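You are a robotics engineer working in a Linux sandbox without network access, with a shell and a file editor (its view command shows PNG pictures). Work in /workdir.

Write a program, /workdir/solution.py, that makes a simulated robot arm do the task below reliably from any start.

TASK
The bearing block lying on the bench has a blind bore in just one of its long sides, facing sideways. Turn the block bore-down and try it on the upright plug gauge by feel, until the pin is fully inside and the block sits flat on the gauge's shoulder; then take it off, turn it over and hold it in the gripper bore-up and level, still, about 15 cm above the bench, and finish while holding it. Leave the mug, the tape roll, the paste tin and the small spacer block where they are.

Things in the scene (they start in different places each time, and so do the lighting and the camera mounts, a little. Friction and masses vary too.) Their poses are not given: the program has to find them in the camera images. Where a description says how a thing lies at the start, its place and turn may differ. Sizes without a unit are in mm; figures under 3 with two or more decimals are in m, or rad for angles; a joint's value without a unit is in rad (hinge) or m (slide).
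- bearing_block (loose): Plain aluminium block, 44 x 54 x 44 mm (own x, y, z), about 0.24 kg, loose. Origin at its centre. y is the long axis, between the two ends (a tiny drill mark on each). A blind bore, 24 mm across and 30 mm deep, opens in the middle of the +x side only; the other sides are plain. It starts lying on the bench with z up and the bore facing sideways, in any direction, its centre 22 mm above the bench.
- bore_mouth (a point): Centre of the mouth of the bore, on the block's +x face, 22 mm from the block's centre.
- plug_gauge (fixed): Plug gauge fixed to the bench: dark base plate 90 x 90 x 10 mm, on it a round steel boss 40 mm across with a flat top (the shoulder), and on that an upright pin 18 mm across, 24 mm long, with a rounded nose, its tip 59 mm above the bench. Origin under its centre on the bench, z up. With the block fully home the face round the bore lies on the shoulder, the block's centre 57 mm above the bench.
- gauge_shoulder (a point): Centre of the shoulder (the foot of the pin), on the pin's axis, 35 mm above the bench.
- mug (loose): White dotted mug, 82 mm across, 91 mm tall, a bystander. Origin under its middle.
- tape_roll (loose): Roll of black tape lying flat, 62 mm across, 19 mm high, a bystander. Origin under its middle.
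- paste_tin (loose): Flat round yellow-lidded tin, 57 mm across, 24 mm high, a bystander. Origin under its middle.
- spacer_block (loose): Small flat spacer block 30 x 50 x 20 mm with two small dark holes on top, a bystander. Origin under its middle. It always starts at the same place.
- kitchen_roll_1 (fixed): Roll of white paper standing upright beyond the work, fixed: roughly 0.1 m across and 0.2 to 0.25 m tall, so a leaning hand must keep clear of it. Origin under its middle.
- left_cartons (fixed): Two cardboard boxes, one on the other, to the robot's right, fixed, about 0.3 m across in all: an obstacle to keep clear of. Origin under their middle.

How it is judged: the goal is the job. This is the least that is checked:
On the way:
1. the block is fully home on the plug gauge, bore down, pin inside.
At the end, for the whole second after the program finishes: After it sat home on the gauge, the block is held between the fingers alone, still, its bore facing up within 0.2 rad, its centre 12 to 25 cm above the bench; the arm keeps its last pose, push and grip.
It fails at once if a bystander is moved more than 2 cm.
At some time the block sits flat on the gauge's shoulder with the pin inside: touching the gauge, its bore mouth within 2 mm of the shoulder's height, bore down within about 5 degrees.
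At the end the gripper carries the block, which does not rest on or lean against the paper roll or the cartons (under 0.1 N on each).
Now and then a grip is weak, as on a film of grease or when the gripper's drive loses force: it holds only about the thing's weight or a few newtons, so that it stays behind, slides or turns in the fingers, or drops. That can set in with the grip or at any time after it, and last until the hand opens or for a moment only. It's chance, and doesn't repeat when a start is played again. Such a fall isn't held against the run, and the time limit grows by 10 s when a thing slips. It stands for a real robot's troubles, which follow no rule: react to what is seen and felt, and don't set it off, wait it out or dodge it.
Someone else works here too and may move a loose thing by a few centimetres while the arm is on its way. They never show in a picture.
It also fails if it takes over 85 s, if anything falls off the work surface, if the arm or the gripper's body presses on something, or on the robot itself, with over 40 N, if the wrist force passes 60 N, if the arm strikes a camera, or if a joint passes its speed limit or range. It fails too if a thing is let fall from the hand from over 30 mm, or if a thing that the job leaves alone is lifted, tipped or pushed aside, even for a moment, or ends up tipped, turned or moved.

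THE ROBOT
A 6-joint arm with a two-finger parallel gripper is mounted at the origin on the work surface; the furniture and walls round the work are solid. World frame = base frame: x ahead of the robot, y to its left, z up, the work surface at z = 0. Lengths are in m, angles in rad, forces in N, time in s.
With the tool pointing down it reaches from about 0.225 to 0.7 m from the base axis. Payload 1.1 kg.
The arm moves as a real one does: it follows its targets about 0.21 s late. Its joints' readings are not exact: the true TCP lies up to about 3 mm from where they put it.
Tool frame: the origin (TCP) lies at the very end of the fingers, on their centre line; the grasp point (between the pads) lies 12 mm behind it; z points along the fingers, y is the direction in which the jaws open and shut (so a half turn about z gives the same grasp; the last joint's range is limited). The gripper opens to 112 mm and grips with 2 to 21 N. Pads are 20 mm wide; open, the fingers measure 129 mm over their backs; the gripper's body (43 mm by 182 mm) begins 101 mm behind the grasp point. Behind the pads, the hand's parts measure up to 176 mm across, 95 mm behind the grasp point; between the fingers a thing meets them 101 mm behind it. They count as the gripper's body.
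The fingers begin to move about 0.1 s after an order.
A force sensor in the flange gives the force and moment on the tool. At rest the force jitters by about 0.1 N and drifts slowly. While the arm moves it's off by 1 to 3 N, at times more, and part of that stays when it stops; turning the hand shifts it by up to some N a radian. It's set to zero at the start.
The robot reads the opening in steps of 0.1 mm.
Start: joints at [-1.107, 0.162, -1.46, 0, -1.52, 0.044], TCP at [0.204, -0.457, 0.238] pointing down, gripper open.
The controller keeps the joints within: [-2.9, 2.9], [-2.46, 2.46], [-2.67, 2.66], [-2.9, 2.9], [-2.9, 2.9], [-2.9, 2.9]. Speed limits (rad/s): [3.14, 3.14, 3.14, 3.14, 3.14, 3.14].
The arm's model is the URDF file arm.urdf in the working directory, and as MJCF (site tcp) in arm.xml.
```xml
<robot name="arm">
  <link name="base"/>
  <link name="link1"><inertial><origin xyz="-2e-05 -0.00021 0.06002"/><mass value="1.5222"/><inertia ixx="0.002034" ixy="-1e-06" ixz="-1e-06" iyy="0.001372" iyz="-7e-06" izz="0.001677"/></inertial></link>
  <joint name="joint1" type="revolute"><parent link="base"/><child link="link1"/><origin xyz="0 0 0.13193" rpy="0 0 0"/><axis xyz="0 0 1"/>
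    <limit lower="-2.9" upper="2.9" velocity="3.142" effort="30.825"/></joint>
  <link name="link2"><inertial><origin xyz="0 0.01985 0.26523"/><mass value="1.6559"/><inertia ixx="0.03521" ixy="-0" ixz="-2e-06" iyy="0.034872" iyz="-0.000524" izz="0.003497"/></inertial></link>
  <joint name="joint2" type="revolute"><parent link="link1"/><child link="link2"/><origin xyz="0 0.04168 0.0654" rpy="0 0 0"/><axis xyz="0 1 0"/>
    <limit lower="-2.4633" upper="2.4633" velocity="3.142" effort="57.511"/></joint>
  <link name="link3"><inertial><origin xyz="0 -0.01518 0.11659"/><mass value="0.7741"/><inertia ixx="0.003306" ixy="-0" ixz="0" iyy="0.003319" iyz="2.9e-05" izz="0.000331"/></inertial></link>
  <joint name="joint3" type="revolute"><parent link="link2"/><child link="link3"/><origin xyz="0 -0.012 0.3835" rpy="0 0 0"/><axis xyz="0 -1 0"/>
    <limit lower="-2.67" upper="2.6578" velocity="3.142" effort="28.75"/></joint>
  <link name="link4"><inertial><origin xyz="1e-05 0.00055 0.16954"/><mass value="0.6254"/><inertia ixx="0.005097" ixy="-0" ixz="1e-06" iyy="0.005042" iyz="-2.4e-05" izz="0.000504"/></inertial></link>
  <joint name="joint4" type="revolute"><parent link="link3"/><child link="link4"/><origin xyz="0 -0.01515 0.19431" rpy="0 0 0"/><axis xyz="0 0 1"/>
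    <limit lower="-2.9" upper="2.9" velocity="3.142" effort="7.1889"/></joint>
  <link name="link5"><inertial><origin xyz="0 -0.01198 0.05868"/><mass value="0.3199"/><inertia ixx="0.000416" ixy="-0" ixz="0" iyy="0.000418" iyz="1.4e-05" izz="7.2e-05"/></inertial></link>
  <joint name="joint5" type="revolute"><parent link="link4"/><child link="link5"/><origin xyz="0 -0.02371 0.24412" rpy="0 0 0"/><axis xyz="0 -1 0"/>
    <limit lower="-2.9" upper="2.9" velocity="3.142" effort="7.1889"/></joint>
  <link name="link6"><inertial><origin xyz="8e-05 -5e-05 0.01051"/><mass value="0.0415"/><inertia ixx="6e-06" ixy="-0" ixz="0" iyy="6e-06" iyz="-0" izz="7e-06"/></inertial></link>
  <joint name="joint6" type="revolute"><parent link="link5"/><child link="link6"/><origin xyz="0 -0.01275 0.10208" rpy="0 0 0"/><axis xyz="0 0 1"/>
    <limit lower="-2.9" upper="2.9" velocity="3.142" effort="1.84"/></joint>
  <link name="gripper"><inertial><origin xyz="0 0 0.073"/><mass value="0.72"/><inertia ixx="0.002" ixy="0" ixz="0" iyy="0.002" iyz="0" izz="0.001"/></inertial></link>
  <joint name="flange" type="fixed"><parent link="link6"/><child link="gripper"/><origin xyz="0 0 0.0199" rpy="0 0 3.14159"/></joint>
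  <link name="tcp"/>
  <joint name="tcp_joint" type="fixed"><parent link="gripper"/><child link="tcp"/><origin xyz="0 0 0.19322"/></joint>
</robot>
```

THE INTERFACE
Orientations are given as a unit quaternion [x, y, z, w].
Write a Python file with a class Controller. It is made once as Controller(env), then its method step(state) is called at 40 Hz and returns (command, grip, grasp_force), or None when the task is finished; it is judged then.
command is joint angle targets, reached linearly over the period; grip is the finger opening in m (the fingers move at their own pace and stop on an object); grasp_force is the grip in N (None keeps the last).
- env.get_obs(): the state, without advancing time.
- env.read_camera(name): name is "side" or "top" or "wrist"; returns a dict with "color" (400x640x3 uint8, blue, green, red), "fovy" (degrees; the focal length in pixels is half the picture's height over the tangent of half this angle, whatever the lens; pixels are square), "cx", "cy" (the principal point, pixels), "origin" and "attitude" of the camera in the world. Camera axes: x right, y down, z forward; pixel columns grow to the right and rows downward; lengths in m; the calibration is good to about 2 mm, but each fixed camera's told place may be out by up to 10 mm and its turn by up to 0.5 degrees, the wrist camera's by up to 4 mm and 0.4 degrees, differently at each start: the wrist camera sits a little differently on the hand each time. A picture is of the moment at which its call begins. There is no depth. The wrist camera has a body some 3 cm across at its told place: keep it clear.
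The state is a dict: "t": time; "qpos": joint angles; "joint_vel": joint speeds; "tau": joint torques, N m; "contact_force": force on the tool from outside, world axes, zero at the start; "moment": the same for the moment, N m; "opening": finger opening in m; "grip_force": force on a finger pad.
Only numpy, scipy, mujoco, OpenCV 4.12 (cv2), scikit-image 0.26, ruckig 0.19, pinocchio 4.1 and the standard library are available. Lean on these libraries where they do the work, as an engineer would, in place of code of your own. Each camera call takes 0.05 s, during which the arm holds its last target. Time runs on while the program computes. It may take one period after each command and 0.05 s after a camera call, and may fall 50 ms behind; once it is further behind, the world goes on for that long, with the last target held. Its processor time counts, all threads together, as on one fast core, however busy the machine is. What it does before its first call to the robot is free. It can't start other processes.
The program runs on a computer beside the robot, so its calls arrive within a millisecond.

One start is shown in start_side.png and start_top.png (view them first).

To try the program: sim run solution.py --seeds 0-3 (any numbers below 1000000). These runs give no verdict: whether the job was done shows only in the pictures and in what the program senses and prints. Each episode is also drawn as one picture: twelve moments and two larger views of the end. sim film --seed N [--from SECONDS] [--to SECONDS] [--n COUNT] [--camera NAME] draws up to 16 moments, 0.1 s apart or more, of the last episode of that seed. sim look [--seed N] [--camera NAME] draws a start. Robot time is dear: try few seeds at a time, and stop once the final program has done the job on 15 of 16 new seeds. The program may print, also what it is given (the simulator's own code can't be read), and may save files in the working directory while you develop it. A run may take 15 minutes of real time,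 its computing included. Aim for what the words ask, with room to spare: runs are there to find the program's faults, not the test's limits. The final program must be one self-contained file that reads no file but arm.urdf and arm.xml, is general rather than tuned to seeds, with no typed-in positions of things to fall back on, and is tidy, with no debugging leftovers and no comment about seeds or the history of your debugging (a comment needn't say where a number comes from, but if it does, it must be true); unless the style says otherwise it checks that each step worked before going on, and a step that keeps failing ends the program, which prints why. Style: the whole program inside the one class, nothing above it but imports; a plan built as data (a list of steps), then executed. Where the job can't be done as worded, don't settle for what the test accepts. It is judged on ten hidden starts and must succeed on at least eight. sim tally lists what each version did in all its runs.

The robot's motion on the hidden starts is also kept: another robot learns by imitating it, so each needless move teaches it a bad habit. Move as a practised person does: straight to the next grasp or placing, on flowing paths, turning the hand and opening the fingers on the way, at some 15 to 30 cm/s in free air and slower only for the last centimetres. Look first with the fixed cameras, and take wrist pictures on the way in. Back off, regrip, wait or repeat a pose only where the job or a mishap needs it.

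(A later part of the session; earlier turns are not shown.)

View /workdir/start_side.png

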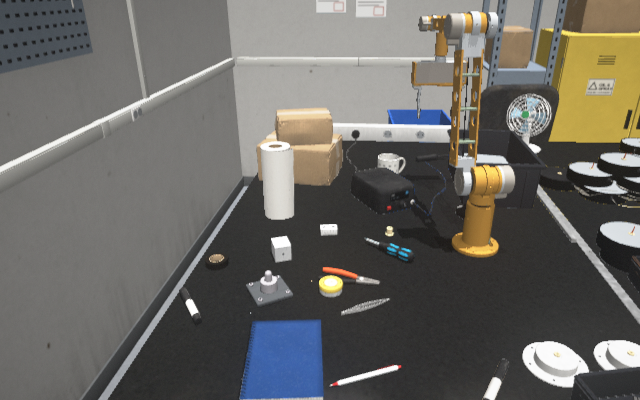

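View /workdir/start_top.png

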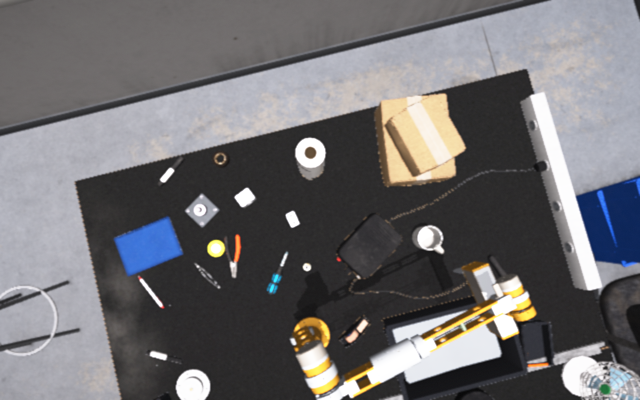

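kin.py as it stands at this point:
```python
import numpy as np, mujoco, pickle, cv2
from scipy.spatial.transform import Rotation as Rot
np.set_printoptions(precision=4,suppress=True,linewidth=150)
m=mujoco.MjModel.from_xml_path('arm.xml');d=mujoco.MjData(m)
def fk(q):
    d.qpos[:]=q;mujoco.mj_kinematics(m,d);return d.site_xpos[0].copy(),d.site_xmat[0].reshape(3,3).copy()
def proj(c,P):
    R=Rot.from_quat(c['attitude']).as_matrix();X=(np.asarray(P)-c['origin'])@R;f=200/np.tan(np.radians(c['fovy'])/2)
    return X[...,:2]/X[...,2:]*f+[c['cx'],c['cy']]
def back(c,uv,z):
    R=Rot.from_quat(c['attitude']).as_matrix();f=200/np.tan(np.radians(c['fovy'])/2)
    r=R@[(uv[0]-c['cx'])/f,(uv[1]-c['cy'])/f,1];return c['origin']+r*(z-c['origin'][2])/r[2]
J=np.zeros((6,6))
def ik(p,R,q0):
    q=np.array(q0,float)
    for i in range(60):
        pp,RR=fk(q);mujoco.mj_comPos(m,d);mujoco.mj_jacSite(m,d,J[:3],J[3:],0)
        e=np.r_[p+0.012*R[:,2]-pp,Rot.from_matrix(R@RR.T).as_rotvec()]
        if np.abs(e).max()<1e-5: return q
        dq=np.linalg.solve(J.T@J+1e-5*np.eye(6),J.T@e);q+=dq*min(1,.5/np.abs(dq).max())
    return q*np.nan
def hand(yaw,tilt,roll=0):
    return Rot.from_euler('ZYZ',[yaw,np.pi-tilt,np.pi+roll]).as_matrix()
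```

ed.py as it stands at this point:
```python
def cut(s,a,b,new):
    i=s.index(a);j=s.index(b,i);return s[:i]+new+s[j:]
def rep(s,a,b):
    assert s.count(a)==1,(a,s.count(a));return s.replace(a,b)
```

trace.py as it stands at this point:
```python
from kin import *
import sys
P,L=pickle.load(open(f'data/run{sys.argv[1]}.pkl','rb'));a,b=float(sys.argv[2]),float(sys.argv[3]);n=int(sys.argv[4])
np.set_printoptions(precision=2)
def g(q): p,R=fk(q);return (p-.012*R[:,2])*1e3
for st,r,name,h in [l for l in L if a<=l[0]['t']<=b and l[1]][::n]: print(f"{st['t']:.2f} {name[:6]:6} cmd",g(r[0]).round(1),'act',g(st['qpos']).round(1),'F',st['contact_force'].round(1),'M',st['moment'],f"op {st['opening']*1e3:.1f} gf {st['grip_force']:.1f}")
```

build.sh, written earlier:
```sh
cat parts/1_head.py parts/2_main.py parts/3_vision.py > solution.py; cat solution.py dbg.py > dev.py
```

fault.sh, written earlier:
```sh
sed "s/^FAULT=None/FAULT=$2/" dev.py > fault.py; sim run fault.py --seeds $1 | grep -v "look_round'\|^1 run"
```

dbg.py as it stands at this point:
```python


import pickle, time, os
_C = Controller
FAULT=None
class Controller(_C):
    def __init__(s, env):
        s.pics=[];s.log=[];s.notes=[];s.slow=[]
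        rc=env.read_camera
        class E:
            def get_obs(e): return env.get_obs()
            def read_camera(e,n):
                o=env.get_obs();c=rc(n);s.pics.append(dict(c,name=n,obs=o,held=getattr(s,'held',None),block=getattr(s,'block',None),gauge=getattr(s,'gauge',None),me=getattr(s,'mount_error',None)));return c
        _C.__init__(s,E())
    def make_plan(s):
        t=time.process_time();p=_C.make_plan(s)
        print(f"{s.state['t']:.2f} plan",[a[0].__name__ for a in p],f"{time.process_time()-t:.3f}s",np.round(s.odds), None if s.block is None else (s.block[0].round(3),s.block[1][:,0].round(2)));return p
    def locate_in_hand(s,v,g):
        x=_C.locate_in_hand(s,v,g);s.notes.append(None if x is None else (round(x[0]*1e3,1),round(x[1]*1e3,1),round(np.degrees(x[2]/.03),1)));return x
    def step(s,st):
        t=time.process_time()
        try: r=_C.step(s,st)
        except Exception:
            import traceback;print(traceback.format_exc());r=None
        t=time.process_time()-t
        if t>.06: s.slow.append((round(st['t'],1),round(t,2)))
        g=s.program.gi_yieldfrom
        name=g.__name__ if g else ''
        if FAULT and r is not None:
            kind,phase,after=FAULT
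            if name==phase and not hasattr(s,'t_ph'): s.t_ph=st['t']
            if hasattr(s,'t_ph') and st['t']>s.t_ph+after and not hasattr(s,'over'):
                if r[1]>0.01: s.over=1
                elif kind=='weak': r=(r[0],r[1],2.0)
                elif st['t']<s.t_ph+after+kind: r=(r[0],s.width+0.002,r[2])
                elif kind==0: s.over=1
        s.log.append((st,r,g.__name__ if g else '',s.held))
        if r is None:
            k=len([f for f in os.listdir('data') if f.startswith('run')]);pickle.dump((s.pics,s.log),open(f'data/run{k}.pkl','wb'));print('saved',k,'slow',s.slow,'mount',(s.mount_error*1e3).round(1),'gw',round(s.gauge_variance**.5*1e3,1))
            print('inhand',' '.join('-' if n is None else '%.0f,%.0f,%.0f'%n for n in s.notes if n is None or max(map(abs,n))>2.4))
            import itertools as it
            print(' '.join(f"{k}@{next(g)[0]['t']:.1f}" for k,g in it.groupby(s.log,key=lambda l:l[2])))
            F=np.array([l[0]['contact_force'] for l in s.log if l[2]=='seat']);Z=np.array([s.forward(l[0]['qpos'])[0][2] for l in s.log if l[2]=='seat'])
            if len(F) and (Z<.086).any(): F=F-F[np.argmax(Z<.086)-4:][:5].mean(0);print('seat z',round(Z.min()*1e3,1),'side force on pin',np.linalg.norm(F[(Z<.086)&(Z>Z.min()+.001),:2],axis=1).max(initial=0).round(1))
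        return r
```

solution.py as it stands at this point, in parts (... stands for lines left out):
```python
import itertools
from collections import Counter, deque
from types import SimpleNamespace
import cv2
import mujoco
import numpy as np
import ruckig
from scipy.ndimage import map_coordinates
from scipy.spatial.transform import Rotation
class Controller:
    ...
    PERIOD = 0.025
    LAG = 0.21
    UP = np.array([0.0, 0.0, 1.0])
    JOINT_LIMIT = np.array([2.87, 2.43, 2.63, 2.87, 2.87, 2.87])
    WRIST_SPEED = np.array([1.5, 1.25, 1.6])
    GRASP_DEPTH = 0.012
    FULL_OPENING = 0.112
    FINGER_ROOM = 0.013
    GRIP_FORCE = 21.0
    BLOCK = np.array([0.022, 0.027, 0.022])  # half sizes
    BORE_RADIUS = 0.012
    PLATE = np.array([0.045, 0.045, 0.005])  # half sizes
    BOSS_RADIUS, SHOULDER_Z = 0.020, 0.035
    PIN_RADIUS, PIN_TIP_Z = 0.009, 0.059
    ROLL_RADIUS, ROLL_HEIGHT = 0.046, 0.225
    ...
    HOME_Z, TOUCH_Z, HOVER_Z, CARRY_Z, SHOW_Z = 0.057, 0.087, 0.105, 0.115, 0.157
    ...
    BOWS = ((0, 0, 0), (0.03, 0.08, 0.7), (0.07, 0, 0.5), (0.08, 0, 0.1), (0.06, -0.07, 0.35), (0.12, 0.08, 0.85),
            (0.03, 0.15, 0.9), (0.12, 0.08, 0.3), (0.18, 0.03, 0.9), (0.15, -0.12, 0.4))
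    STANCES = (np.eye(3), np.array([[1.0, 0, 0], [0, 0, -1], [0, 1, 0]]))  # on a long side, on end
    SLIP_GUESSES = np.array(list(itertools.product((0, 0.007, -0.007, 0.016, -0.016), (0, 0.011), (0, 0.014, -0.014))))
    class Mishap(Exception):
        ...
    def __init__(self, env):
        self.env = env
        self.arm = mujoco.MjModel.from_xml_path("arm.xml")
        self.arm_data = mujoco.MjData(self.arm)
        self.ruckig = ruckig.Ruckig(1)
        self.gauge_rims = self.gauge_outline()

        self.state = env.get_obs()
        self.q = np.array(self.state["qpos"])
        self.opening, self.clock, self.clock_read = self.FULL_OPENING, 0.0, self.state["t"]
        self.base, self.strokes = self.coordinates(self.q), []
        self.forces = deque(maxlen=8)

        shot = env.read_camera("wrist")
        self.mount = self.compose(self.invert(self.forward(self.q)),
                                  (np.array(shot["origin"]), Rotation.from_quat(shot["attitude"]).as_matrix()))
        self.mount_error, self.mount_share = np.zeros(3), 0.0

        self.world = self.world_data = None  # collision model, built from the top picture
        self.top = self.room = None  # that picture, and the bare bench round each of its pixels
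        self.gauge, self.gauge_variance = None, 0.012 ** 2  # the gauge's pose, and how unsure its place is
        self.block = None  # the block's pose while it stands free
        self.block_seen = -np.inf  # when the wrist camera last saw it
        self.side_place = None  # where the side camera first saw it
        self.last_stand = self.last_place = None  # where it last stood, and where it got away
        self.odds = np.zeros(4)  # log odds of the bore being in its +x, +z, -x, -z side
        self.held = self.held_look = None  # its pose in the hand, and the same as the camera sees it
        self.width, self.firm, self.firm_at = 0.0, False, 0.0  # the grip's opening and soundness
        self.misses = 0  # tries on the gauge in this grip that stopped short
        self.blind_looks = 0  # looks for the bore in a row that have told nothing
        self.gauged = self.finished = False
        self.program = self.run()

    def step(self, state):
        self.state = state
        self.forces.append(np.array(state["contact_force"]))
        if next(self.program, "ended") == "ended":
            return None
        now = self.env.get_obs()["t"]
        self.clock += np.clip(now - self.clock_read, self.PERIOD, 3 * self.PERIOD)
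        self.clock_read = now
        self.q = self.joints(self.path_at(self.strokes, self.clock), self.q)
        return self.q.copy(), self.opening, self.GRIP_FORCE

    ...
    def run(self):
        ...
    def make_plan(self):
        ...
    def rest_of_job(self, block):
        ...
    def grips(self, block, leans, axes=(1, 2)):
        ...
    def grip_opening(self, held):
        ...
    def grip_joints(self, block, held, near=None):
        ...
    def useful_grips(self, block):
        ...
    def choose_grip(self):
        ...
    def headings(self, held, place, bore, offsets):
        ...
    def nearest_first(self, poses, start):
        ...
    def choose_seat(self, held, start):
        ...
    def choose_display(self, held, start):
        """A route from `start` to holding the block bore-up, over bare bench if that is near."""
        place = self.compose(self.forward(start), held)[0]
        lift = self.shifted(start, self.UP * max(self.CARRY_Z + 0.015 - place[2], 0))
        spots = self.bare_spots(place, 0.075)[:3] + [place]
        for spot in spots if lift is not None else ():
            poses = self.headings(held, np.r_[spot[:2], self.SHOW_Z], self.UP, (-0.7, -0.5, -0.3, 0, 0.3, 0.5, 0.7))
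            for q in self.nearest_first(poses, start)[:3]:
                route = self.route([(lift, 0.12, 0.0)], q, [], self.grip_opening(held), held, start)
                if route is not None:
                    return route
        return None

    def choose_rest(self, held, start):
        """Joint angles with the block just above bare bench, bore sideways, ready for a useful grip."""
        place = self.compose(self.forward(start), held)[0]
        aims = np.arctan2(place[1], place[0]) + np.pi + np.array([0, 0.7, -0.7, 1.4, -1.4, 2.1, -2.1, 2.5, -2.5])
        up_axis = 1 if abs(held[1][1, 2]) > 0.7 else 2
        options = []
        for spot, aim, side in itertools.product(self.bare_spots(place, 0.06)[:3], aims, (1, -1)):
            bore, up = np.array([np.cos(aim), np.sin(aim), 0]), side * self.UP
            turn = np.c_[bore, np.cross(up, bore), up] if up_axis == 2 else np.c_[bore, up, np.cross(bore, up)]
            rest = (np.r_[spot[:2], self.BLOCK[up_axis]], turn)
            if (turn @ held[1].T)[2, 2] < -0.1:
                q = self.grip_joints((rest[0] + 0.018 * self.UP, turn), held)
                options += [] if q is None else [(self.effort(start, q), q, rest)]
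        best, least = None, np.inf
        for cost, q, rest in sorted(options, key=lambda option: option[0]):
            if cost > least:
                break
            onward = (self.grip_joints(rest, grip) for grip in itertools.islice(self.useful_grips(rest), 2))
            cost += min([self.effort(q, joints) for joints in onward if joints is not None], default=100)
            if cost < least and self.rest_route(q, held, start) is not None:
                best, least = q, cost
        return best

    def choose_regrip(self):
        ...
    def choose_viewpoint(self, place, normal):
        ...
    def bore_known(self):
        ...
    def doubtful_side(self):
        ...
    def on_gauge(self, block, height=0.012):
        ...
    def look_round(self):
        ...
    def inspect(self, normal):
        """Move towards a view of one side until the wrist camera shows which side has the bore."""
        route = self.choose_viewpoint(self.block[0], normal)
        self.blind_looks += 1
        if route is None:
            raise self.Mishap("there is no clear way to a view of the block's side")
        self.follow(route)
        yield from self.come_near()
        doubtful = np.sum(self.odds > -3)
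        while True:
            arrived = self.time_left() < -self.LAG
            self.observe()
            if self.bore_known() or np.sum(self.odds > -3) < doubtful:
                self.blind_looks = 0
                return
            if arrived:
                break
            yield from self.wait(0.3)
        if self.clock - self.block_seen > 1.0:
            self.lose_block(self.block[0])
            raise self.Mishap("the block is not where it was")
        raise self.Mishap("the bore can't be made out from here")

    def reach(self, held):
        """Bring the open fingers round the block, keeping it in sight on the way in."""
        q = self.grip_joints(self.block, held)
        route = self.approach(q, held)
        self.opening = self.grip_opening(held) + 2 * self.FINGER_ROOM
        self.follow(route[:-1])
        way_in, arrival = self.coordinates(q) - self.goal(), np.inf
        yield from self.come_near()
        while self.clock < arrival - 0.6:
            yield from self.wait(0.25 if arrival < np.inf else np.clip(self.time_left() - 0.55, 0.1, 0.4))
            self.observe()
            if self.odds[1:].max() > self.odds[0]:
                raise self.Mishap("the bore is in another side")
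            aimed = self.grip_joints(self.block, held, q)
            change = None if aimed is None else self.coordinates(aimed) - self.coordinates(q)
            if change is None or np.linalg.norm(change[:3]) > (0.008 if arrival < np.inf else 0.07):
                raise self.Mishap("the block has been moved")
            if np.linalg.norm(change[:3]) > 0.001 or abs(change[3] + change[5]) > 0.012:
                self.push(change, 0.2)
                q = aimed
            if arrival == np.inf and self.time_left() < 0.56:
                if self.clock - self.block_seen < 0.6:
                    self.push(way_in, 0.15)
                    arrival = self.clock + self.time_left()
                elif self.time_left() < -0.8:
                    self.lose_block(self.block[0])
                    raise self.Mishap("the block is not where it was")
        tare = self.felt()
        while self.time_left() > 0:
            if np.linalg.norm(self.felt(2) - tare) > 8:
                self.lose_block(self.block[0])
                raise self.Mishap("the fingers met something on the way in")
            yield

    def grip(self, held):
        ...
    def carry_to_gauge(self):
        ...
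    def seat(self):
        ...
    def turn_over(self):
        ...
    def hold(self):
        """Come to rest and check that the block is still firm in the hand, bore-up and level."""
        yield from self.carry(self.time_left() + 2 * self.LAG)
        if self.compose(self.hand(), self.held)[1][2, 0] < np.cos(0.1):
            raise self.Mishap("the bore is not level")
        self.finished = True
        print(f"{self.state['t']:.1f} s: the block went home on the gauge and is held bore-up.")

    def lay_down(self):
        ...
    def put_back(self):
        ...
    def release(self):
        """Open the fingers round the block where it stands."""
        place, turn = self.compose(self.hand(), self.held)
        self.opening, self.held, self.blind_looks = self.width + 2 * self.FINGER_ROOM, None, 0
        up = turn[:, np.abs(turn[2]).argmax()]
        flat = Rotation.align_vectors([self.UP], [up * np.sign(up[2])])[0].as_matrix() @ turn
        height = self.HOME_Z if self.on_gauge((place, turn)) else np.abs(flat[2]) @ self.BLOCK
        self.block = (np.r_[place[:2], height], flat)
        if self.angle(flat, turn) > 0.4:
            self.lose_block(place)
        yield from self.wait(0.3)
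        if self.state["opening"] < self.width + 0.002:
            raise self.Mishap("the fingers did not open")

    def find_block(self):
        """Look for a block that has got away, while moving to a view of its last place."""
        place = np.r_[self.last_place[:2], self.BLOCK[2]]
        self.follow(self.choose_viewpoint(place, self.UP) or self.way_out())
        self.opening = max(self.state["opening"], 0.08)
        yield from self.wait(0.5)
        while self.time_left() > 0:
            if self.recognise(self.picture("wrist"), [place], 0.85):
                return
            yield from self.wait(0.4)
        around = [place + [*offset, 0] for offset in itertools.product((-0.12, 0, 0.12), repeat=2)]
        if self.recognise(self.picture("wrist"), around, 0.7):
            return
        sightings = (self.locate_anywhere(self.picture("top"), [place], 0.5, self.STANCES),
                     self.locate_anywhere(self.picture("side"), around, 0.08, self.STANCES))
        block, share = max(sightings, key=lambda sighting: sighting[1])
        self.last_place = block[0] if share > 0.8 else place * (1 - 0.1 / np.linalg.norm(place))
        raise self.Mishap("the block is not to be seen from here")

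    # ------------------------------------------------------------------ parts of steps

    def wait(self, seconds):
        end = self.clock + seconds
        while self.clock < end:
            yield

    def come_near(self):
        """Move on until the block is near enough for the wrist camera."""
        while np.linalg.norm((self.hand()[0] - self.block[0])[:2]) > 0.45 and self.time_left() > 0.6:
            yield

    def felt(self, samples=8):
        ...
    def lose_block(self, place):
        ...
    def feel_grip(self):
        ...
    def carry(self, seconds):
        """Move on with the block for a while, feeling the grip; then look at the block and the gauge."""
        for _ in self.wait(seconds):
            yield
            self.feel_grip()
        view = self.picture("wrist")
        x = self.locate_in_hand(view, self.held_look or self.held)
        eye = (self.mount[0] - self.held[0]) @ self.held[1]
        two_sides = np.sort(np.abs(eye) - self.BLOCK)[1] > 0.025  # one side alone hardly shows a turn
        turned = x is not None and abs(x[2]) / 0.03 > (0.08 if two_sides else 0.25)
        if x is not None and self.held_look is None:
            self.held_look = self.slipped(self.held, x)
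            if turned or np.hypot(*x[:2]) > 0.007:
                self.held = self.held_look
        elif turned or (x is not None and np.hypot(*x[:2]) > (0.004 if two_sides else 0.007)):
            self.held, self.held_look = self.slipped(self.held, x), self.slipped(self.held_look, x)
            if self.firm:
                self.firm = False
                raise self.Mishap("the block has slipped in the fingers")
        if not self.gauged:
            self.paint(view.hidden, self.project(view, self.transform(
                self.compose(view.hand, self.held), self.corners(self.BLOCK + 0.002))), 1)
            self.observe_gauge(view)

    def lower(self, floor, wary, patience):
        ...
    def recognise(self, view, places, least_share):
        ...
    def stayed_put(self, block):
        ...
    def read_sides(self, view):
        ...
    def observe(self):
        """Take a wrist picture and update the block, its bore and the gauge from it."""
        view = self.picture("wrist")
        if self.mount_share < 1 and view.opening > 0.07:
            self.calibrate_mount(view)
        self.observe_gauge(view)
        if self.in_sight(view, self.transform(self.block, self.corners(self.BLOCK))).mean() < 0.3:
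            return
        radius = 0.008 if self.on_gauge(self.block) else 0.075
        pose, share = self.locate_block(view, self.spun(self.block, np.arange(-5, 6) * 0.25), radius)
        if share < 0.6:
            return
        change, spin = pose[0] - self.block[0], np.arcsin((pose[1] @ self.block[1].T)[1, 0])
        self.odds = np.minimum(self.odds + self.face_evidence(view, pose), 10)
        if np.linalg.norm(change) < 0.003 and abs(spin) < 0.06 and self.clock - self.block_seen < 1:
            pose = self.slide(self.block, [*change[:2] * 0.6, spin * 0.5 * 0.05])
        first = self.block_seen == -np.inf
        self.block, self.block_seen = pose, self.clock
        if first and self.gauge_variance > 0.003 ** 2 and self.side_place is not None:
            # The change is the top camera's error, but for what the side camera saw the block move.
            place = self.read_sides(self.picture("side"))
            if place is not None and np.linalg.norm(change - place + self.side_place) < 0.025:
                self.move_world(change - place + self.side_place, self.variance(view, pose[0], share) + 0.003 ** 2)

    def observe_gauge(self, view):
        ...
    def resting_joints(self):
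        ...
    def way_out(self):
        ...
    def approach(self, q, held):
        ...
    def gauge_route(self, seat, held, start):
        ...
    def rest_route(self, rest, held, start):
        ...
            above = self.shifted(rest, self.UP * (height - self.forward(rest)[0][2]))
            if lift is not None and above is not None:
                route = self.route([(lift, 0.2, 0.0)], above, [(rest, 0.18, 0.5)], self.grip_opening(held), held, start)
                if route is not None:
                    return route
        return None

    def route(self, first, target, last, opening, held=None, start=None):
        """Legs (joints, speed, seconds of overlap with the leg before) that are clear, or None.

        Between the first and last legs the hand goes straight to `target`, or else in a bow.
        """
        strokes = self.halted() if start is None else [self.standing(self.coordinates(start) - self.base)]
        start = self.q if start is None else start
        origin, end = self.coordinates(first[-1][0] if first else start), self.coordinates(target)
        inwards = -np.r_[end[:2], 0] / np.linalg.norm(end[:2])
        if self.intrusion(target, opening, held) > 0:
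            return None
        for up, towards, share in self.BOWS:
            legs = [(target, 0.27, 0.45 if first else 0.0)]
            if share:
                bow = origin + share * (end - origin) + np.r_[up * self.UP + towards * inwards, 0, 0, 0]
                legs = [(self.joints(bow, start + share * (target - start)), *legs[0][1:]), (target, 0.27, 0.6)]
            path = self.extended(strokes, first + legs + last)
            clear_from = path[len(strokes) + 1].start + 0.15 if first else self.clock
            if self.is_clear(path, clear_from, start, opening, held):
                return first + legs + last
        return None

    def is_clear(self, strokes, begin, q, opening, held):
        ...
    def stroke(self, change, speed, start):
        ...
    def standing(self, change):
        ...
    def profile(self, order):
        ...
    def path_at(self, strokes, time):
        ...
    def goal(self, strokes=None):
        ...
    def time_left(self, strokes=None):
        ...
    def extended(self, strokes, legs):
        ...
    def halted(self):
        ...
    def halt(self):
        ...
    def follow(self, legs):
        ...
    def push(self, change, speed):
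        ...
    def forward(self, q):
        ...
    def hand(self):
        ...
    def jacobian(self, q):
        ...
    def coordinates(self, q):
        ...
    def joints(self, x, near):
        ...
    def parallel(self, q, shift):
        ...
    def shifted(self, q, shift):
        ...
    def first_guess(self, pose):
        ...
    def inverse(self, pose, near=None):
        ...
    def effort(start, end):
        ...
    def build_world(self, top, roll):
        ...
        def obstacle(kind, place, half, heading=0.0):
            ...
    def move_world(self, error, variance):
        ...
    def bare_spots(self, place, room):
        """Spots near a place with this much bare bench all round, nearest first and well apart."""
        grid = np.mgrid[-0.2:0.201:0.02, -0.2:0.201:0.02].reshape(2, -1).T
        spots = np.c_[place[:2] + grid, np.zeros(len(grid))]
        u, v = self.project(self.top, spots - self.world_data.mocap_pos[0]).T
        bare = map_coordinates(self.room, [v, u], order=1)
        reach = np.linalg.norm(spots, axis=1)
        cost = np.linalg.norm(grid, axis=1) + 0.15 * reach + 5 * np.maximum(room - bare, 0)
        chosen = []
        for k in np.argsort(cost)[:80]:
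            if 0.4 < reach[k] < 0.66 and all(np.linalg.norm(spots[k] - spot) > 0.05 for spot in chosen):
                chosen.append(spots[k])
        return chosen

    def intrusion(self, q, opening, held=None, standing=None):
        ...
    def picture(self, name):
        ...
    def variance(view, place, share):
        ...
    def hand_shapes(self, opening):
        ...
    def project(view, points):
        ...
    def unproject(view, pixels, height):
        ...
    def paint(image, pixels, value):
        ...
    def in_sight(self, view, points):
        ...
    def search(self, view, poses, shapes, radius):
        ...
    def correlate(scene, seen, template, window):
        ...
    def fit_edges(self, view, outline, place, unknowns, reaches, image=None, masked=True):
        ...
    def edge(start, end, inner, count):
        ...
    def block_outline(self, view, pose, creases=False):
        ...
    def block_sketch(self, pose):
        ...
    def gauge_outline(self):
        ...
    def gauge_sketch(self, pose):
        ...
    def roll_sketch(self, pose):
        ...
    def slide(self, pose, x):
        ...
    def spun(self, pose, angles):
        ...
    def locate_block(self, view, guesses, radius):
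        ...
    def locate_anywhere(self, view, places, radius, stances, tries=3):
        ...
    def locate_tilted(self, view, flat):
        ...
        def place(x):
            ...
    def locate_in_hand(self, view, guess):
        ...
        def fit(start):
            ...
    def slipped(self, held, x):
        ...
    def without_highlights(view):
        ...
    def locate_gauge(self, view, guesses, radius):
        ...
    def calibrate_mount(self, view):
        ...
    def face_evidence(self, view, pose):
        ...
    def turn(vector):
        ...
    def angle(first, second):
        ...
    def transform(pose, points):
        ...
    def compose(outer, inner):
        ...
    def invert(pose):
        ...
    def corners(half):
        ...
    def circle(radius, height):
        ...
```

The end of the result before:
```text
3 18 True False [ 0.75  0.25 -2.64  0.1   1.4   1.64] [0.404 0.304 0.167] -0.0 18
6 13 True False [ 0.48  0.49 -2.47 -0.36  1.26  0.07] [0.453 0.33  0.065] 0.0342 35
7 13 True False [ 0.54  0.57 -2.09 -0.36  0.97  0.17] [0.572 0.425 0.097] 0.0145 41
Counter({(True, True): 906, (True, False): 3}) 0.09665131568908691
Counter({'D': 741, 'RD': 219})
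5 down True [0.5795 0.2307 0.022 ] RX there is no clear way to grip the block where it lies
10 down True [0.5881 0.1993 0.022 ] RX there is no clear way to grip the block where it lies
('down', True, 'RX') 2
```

```bash
cd /workdir; sim run dev.py --seeds 22-25 | grep -v "look_round'\|drawn"; cat > plot.py <<'E'
from kin import *
import sys
rows=[]
for k in sys.argv[1:]:
  P,L=pickle.load(open(f'data/run{k}.pkl','rb'));t=np.array([l[0]['t'] for l in L]);F=[fk(l[0]['qpos']) for l in L];p=np.array([a-.012*R[:,2] for a,R in F]);Q=np.array([l[0]['qpos'] for l in L])
  v=np.linalg.norm(np.gradient(p,t,axis=0),axis=1);w=np.abs(np.array([l[0]['joint_vel'] for l in L])).max(1)
  im=np.full((330,1500,3),255,'uint8')
  for y in range(0,301,100):cv2.line(im,(0,320-y),(1150,320-y),(200,200,200))
  for s in range(0,21):cv2.line(im,(s*57,0),(s*57,330),(230,230,230))
  for y,c in((v*1000,(0,0,255)),(w*150,(255,0,0)),(p[:,2]*1000,(0,150,0))):cv2.polylines(im,[np.c_[t*57,320-y].astype(np.int32)],False,c)
  cv2.polylines(im,[np.c_[1330-p[:,1]*330,300-p[:,0]*400].astype(np.int32)],False,(0,0,0));rows.append(im)
cv2.imwrite('/tmp/t.png',np.vstack(rows))
E
python plot.py 25 26 27 28 24
```

View /tmp/t.png

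```text
seed 22: ran (13.56 s, 0.06 s of it while the program computed)
  peaks (forces smoothed over 0.04 s; joint_speed as a share of its limit): {'wrist_N': 6.76, 'joint_speed': 0.57}
  printed:
    0.23 plan ['reach', 'grip', 'carry_to_gauge', 'seat', 'turn_over', 'hold'] 0.017s [    5. -1004.     0. -1000.] (array([0.448, 0.266, 0.022]), array([0.33, 0.94, 0.  ]))
    12.2 s: the block went home on the gauge and is held bore-up.
    saved 25 slow [(0.1, 0.11)] mount [ 2.6 -1.9 -2.3] gw 3.4
    inhand 
    look_round@0.1 reach@0.2 grip@4.3 carry_to_gauge@4.7 seat@7.2 turn_over@8.8 hold@11.8 @12.2
    seat z 57.5 side force on pin 0.9
seed 23: ran (13.62 s, 0.05 s of it while the program computed)
  peaks (forces smoothed over 0.04 s; joint_speed as a share of its limit): {'wrist_N': 8.48, 'joint_speed': 0.66}; upsets: ['bearing_block was moved 27 mm at 2.6 s']
  printed:
    0.23 plan ['reach', 'grip', 'carry_to_gauge', 'seat', 'turn_over', 'hold'] 0.025s [    0. -1000.    -4. -1004.] (array([0.578, 0.144, 0.022]), array([-0.22, -0.98,  0.  ]))
    12.3 s: the block went home on the gauge and is held bore-up.
    saved 26 slow [(0.1, 0.11)] mount [ 2.  -1.5  3.2] gw 1.3
    inhand 
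    look_round@0.1 reach@0.2 grip@4.2 carry_to_gauge@4.7 seat@7.5 turn_over@9.1 hold@11.6 @12.3
    seat z 56.7 side force on pin 1.1
seed 24: ran (13.78 s, 0.06 s of it while the program computed)
  peaks (forces smoothed over 0.04 s; joint_speed as a share of its limit): {'wrist_N': 8.82, 'joint_speed': 0.57}; upsets: ['bearing_block was moved 35 mm at 2.8 s']
  printed:
    0.23 plan ['inspect'] 0.000s [    0. -1004.     0. -1000.] (array([0.51 , 0.265, 0.022]), array([0.81, 0.58, 0.  ]))
    1.98 plan ['reach', 'grip', 'carry_to_gauge', 'seat', 'turn_over', 'hold'] 0.016s [    5. -1000.     0. -1012.] (array([0.517, 0.251, 0.022]), array([-0.8 , -0.61,  0.  ]))
    12.4 s: the block went home on the gauge and is held bore-up.
    saved 27 slow [(0.1, 0.11), (6.8, 0.07)] mount [-2.1  1.9 -1.9] gw 1.0
    inhand -
    look_round@0.1 inspect@0.2 reach@2.0 grip@4.4 carry_to_gauge@4.8 seat@7.6 turn_over@9.1 hold@12.1 @12.4
    seat z 57.5 side force on pin 0.9
seed 25: ran (17.8 s, 0.05 s of it while the program computed)
  peaks (forces smoothed over 0.04 s; joint_speed as a share of its limit): {'wrist_N': 9.73, 'joint_speed': 0.57}
  printed:
    0.23 plan ['inspect'] 0.000s [    0. -1004.     0. -1000.] (array([0.471, 0.065, 0.022]), array([0.65, 0.76, 0.  ]))
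    1.88 plan ['reach', 'grip', 'lay_down', 'release'] 0.020s [    5. -1000.     0. -1020.] (array([0.479, 0.07 , 0.022]), array([-0.66, -0.75,  0.  ]))
    6.03 plan ['reach', 'grip', 'carry_to_gauge', 'seat', 'turn_over', 'hold'] 0.014s [   10. -1000.     0. -1028.] (array([0.438, 0.028, 0.022]), array([-0.67, -0.74,  0.  ]))
    16.4 s: the block went home on the gauge and is held bore-up.
    saved 28 slow [(0.1, 0.11)] mount [ 2.7  1.5 -0.6] gw 1.3
    inhand 
    look_round@0.1 inspect@0.2 reach@1.9 grip@3.7 lay_down@4.1 release@5.7 reach@6.0 grip@8.4 carry_to_gauge@8.8 seat@11.5 turn_over@13.1 hold@16.1 @16.4
    seat z 57.0 side force on pin 1.0
4 run
```

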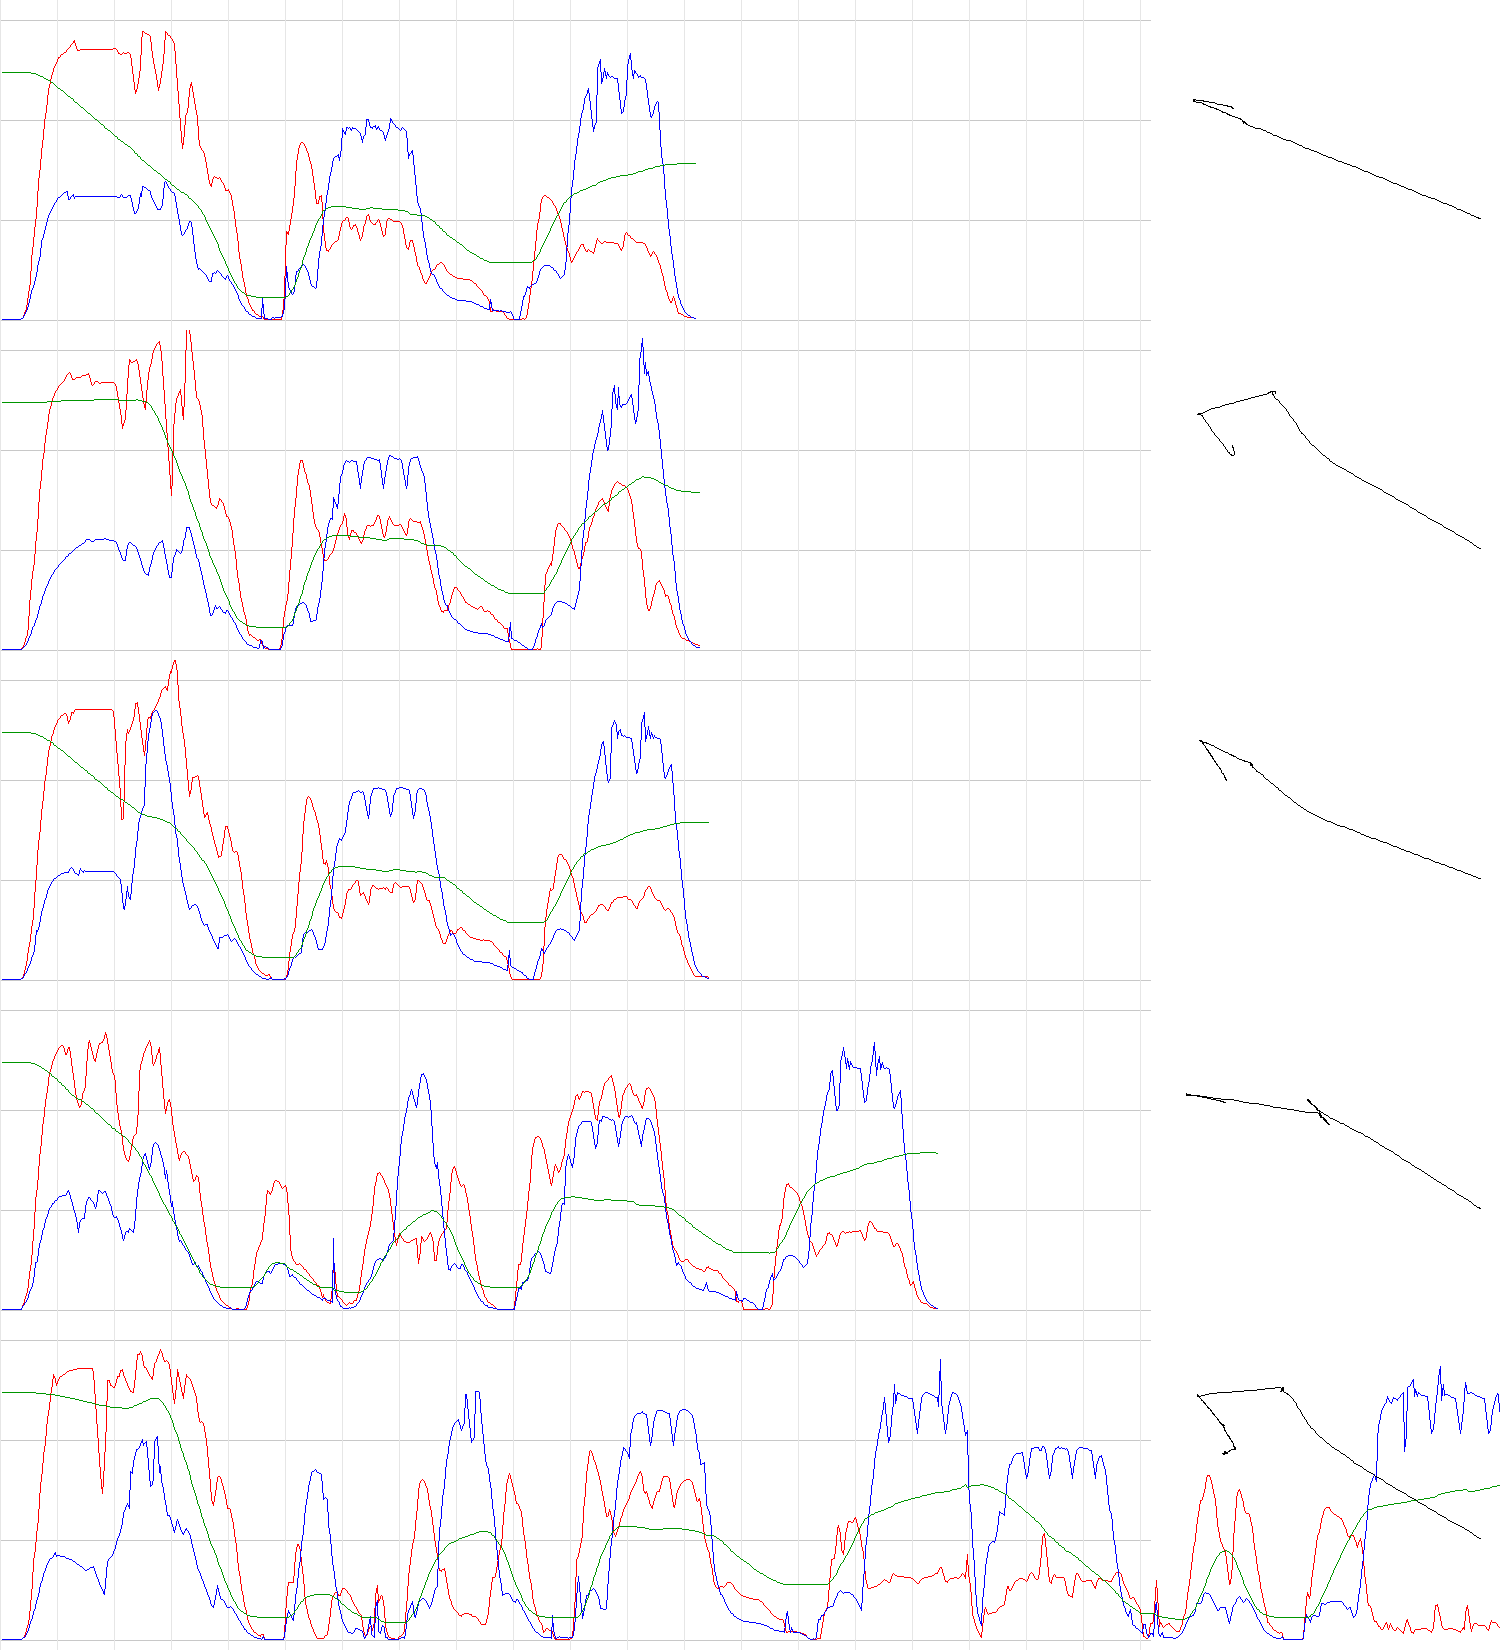

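```bash
cd /workdir; python - <<'E'
from ed import *
s=open('parts/2_main.py').read()
s=rep(s,"        self.q = self.joints(self.path_at(self.strokes, self.clock), self.q)\n","        self.q, self.lead = self.joints(self.path_at(self.strokes, self.clock + self.lead), self.q), 0.0\n")
s=rep(s,"self.base, self.strokes = self.coordinates(self.q), []","self.base, self.strokes, self.lead = self.coordinates(self.q), [], 0.0")
s=rep(s,"    def come_near(",'''    def glance(self, name):
        """Take a picture on the move; the arm holds its target meanwhile, so that is set a little ahead."""
        self.lead = self.PERIOD
        yield
        return self.picture(name)

    def come_near(''')
s=s.replace("            self.observe()\n","            yield from self.observe()\n")
s=rep(s,'''        view = self.picture("wrist")
        if self.mount_share''','''        view = yield from self.glance("wrist")
        if self.mount_share''')
s=rep(s,'''        view = self.picture("wrist")
        x = self.locate_in_hand''','''        view = yield from self.glance("wrist")
        self.feel_grip()
        x = self.locate_in_hand''')
s=rep(s,'''            place = self.read_sides(self.picture("side"))
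''','''            yield from self.wait(0.1)
            place = self.read_sides((yield from self.glance("side")))
''')
s=rep(s,'''if self.recognise(self.picture("wrist"), [place], 0.85):''','''if self.recognise((yield from self.glance("wrist")), [place], 0.85):''')
s=rep(s,"        self.opening, self.held, self.blind_looks = self.width + 2 * self.FINGER_ROOM, None, 0\n","""        pressing = self.hand()[0][2] - self.goal()[2]
        self.push(self.parallel(self.q, self.UP * np.clip(pressing, 0, 0.01)), 0.1)
        self.opening, self.held = self.width + 2 * self.FINGER_ROOM, None
        self.blind_looks = self.misses = 0
""")
s=cut(s,"        spots = self.bare_spots(place, 0.075)","    def choose_rest(",'''        if lift is None:
            return None
        spots = self.bare_spots(place, 0.075)[:3] + [place]
        for bows, spot in itertools.product((self.BOWS[:1], self.BOWS[1:]), spots):
            poses = self.headings(held, np.r_[spot[:2], self.SHOW_Z], self.UP, (-0.7, -0.5, -0.3, 0, 0.3, 0.5, 0.7))
            for q in self.nearest_first(poses, start)[:3]:
                route = self.route([(lift, 0.13, 0.0)], q, [], self.grip_opening(held), held, start, bows)
                if route is not None:
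                    return route
        return None

''')
s=rep(s,"held=None, start=None):","held=None, start=None, bows=BOWS):");s=rep(s,"in self.BOWS:\n            legs","in bows:\n            legs")
s=rep(s,"cost = np.linalg.norm(grid, axis=1) + 0.15 * reach + 5 * np.maximum(room - bare, 0)","""detour = np.linalg.norm(grid, axis=1) + 0.3 * np.linalg.norm(spots - self.gauge[0], axis=1)
        cost = detour + 0.2 * reach + 6 * np.maximum(room - bare, 0)""")
s=rep(s,'''        if self.compose(self.hand(), self.held)[1][2, 0] < np.cos(0.1):''','''        if self.clock - self.firm_at > 2 * self.PERIOD:
            self.firm = False
            raise self.Mishap("the grip has gone weak")
        if self.compose(self.hand(), self.held)[1][2, 0] < np.cos(0.1):''')
open('parts/2_main.py','w').write(s)
s=open('dbg.py').read()
s=rep(s,"        if FAULT and r is not None:","""        if FAULT and FAULT[0]=='aim':
            if name=='seat' and not hasattr(s,'over'): s.over=1;s.push(s.parallel(s.q,np.array([FAULT[1],FAULT[2],0])),.2)
        elif FAULT and r is not None:""")
open('dbg.py','w').write(s)
E
echo 'cat parts/1_head.py parts/2_main.py parts/3_vision.py | grep -v "#DBG" > solution.py; cat solution.py dbg.py > dev.py' > build.sh; sh build.sh
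sh fault.sh 23 "('aim',.0055,-.0055)"; sh fault.sh 24 "('aim',.013,.008)"; sh fault.sh 22 "(.5,'turn_over',2.3)"; python trace.py 29 7.9 9.8 3; python plot.py 29 30
```

View /tmp/t.png

```text
seed 23: ran (16.67 s, 0.05 s of it while the program computed)
  peaks (forces smoothed over 0.04 s; joint_speed as a share of its limit): {'wrist_N': 8.87, 'joint_speed': 0.55}; upsets: ['bearing_block was moved 27 mm at 2.6 s']
  printed:
    0.23 plan ['reach', 'grip', 'carry_to_gauge', 'seat', 'turn_over', 'hold'] 0.025s [    0. -1000.    -4. -1004.] (array([0.578, 0.144, 0.022]), array([-0.22, -0.98,  0.  ]))
    9.5 s, seat: the block stopped short
    9.55 plan ['carry_to_gauge', 'seat', 'turn_over', 'hold'] 0.000s [    0. -1000.    -8. -1008.] None
    15.3 s: the block went home on the gauge and is held bore-up.
    saved 29 slow [(0.1, 0.11), (14.8, 0.07), (15.3, 0.06)] mount [ 2.  -1.5  3.1] gw 12.0
    inhand 0,2,3 0,-0,-3 -0,0,-3 -1,3,-4 0,1,-3 - -
    look_round@0.1 reach@0.2 grip@4.3 carry_to_gauge@4.8 seat@7.7 @9.5 carry_to_gauge@9.6 seat@10.1 turn_over@11.7 hold@14.8 @15.3
    seat z 56.4 side force on pin 2.4
seed 23 drawn, picture: /workdir/pics/film_34_23.png
seed 24: ran (16.37 s, 0.05 s of it while the program computed)
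  peaks (forces smoothed over 0.04 s; joint_speed as a share of its limit): {'wrist_N': 9.14, 'joint_speed': 0.54}; upsets: ['bearing_block was moved 35 mm at 2.8 s']
  printed:
    0.23 plan ['inspect'] 0.000s [    0. -1004.     0. -1000.] (array([0.51 , 0.265, 0.022]), array([0.81, 0.58, 0.  ]))
    2.12 plan ['reach', 'grip', 'carry_to_gauge', 'seat', 'turn_over', 'hold'] 0.015s [    5. -1000.     0. -1012.] (array([0.517, 0.251, 0.022]), array([-0.8, -0.6,  0. ]))
    9.5 s, seat: the block stopped short
    9.57 plan ['carry_to_gauge', 'seat', 'turn_over', 'hold'] 0.000s [   10. -1000.     0. -1020.] None
    15.0 s: the block went home on the gauge and is held bore-up.
    saved 30 slow [(0.1, 0.12)] mount [-2.1  2.  -2. ] gw 12.0
    inhand 
    look_round@0.1 inspect@0.2 reach@2.1 grip@4.5 carry_to_gauge@4.9 seat@7.7 @9.5 carry_to_gauge@9.6 seat@10.2 turn_over@11.7 hold@14.3 @15.0
    seat z 57.5 side force on pin 1.5
seed 24 drawn, picture: /workdir/pics/film_35_24.png
seed 22: ran (20.37 s, 0.19 s of it while the program computed)
  peaks (forces smoothed over 0.04 s; joint_speed as a share of its limit): {'wrist_N': 6.65, 'joint_speed': 0.54}
  printed:
    0.23 plan ['reach', 'grip', 'carry_to_gauge', 'seat', 'turn_over', 'hold'] 0.013s [    5. -1004.     0. -1000.] (array([0.448, 0.266, 0.022]), array([0.33, 0.94, 0.  ]))
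    11.7 s, hold: the grip has gone weak
    11.75 plan ['lay_down', 'release'] 0.000s [   10. -1012.    -8. -1000.] None
    12.0 s, lay_down: the block has left the fingers
    12.05 plan ['find_block'] 0.000s [   10. -1012.    -8. -1000.] None
    13.52 plan ['reach', 'grip', 'turn_over', 'hold'] 0.008s [ 5.  0. -4. -4.] (array([0.439, 0.297, 0.022]), array([-0.57, -0.82,  0.  ]))
    19.0 s: the block went home on the gauge and is held bore-up.
    saved 31 slow [(0.1, 0.1), (11.7, 0.06), (12.6, 0.13), (13.5, 0.12)] mount [ 2.6 -1.9 -2.2] gw 1.2
    inhand -
    look_round@0.1 reach@0.2 grip@4.3 carry_to_gauge@4.8 seat@7.4 turn_over@9.0 hold@11.7 @11.7 lay_down@11.8 @12.0 find_block@12.1 reach@13.5 grip@15.5 turn_over@15.9 hold@18.6 @19.0
    seat z 57.6 side force on pin 0.9
seed 22 drawn, picture: /workdir/pics/film_36_22.png
7.90 seat   cmd [543.2 396.   93.5] act [539.2 399.2 103.2] F [-12.4   2.6   0.4] M [-0.73  0.47  0.1 ] op 53.9 gf 21.0
7.97 seat   cmd [545.  394.1  88.3] act [539.1 400.2 101. ] F [-12.6   2.9  -0.1] M [-0.73  0.47  0.14] op 53.9 gf 21.0
8.05 seat   cmd [546.2 393.   84.2] act [540.4 399.5  97.7] F [-11.9   3.1  -0.2] M [-0.73  0.47  0.09] op 53.9 gf 21.0
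8.12 seat   cmd [546.4 392.8  81.1] act [542.2 397.7  93.1] F [-12.6   2.8   0.5] M [-0.75  0.49  0.09] op 53.9 gf 21.0
8.20 seat   cmd [546.4 392.8  78.1] act [544.  395.6  88.6] F [-12.1   3.7   0. ] M [-0.74  0.46  0.07] op 53.9 gf 21.0
8.28 seat   cmd [546.4 392.8  75.1] act [545.7 393.4  84.7] F [-12.1   2.5   0.3] M [-0.77  0.47  0.11] op 53.9 gf 21.0
8.35 seat   cmd [546.4 392.8  72.1] act [547.4 391.1  81.1] F [-12.    2.2   0.3] M [-0.76  0.46 -0.  ] op 53.9 gf 21.0
8.43 seat   cmd [546.4 392.8  69.2] act [548.  391.6  80.2] F [-12.5   2.5   2.9] M [-0.26  0.22  0.12] op 53.9 gf 21.0
8.50 seat   cmd [546.4 392.8  68.4] act [549.  392.4  80.2] F [-12.1   2.7   5.8] M [ 0.26 -0.02  0.16] op 53.9 gf 21.0
8.57 seat   cmd [546.4 392.8  69. ] act [549.7 392.9  80.2] F [-12.8   2.2   6.6] M [ 0.37 -0.07  0.12] op 53.9 gf 21.0
8.65 seat   cmd [546.3 392.7  69.6] act [550.1 393.1  80.2] F [-13.7   2.6   8.8] M [ 0.77 -0.25  0.27] op 53.9 gf 21.0
8.72 seat   cmd [546.2 392.6  70.2] act [550.6 393.4  80.2] F [-13.3   2.1   8.8] M [ 0.72 -0.25  0.2 ] op 53.9 gf 21.0
8.80 seat   cmd [546.2 392.6  70.8] act [550.6 393.4  80.2] F [-13.8   2.2   9. ] M [ 0.74 -0.25  0.2 ] op 53.9 gf 21.0
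8.88 seat   cmd [546.1 392.5  71.4] act [550.6 393.4  80.2] F [-13.4   2.3   8.9] M [ 0.72 -0.27  0.21] op 53.9 gf 21.0
8.95 seat   cmd [546.  392.4  72. ] act [550.6 393.4  80.2] F [-13.7   1.9   8.8] M [ 0.73 -0.24  0.21] op 53.9 gf 21.0
9.03 seat   cmd [545.9 392.4  72.6] act [550.6 393.5  80.2] F [-13.6   2.5   8.9] M [ 0.72 -0.27  0.22] op 53.9 gf 21.0
9.10 seat   cmd [545.8 392.3  73.2] act [550.6 393.5  80.2] F [-13.6   2.1   8.8] M [ 0.65 -0.2   0.19] op 53.9 gf 21.0
9.18 seat   cmd [545.8 392.3  73.8] act [550.6 393.5  80.2] F [-13.4   2.7   7.5] M [ 0.53 -0.16  0.18] op 53.9 gf 21.0
9.25 seat   cmd [545.8 392.3  74.4] act [550.6 393.5  80.2] F [-12.2   3.2   6.6] M [ 0.41 -0.13  0.09] op 53.9 gf 21.0
9.32 seat   cmd [545.8 392.3  75. ] act [550.6 393.5  80.2] F [-11.7   3.4   6.4] M [ 0.41 -0.13 -0.  ] op 53.9 gf 21.0
9.40 seat   cmd [545.8 392.3  75.6] act [550.3 393.3  80.2] F [-11.2   3.8   7.1] M [ 0.52 -0.24 -0.04] op 53.9 gf 21.0
9.47        cmd [545.8 392.3  75.8] act [549.9 393.   80.2] F [-11.2   3.6   6.7] M [ 0.45 -0.18 -0.03] op 53.9 gf 21.0
9.60 carry_ cmd [545.8 392.3  76. ] act [549.5 392.6  80.2] F [-11.6   3.8   7. ] M [ 0.5  -0.18 -0.03] op 53.9 gf 21.0
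9.68 carry_ cmd [545.8 392.3  77.5] act [549.3 392.5  80.2] F [-11.4   3.5   6.6] M [ 0.46 -0.2  -0.03] op 53.9 gf 21.0
9.75 carry_ cmd [545.8 392.3  81.5] act [549.1 392.4  80.2] F [-11.1   3.8   6.9] M [ 0.46 -0.18 -0.04] op 53.9 gf 21.0
```

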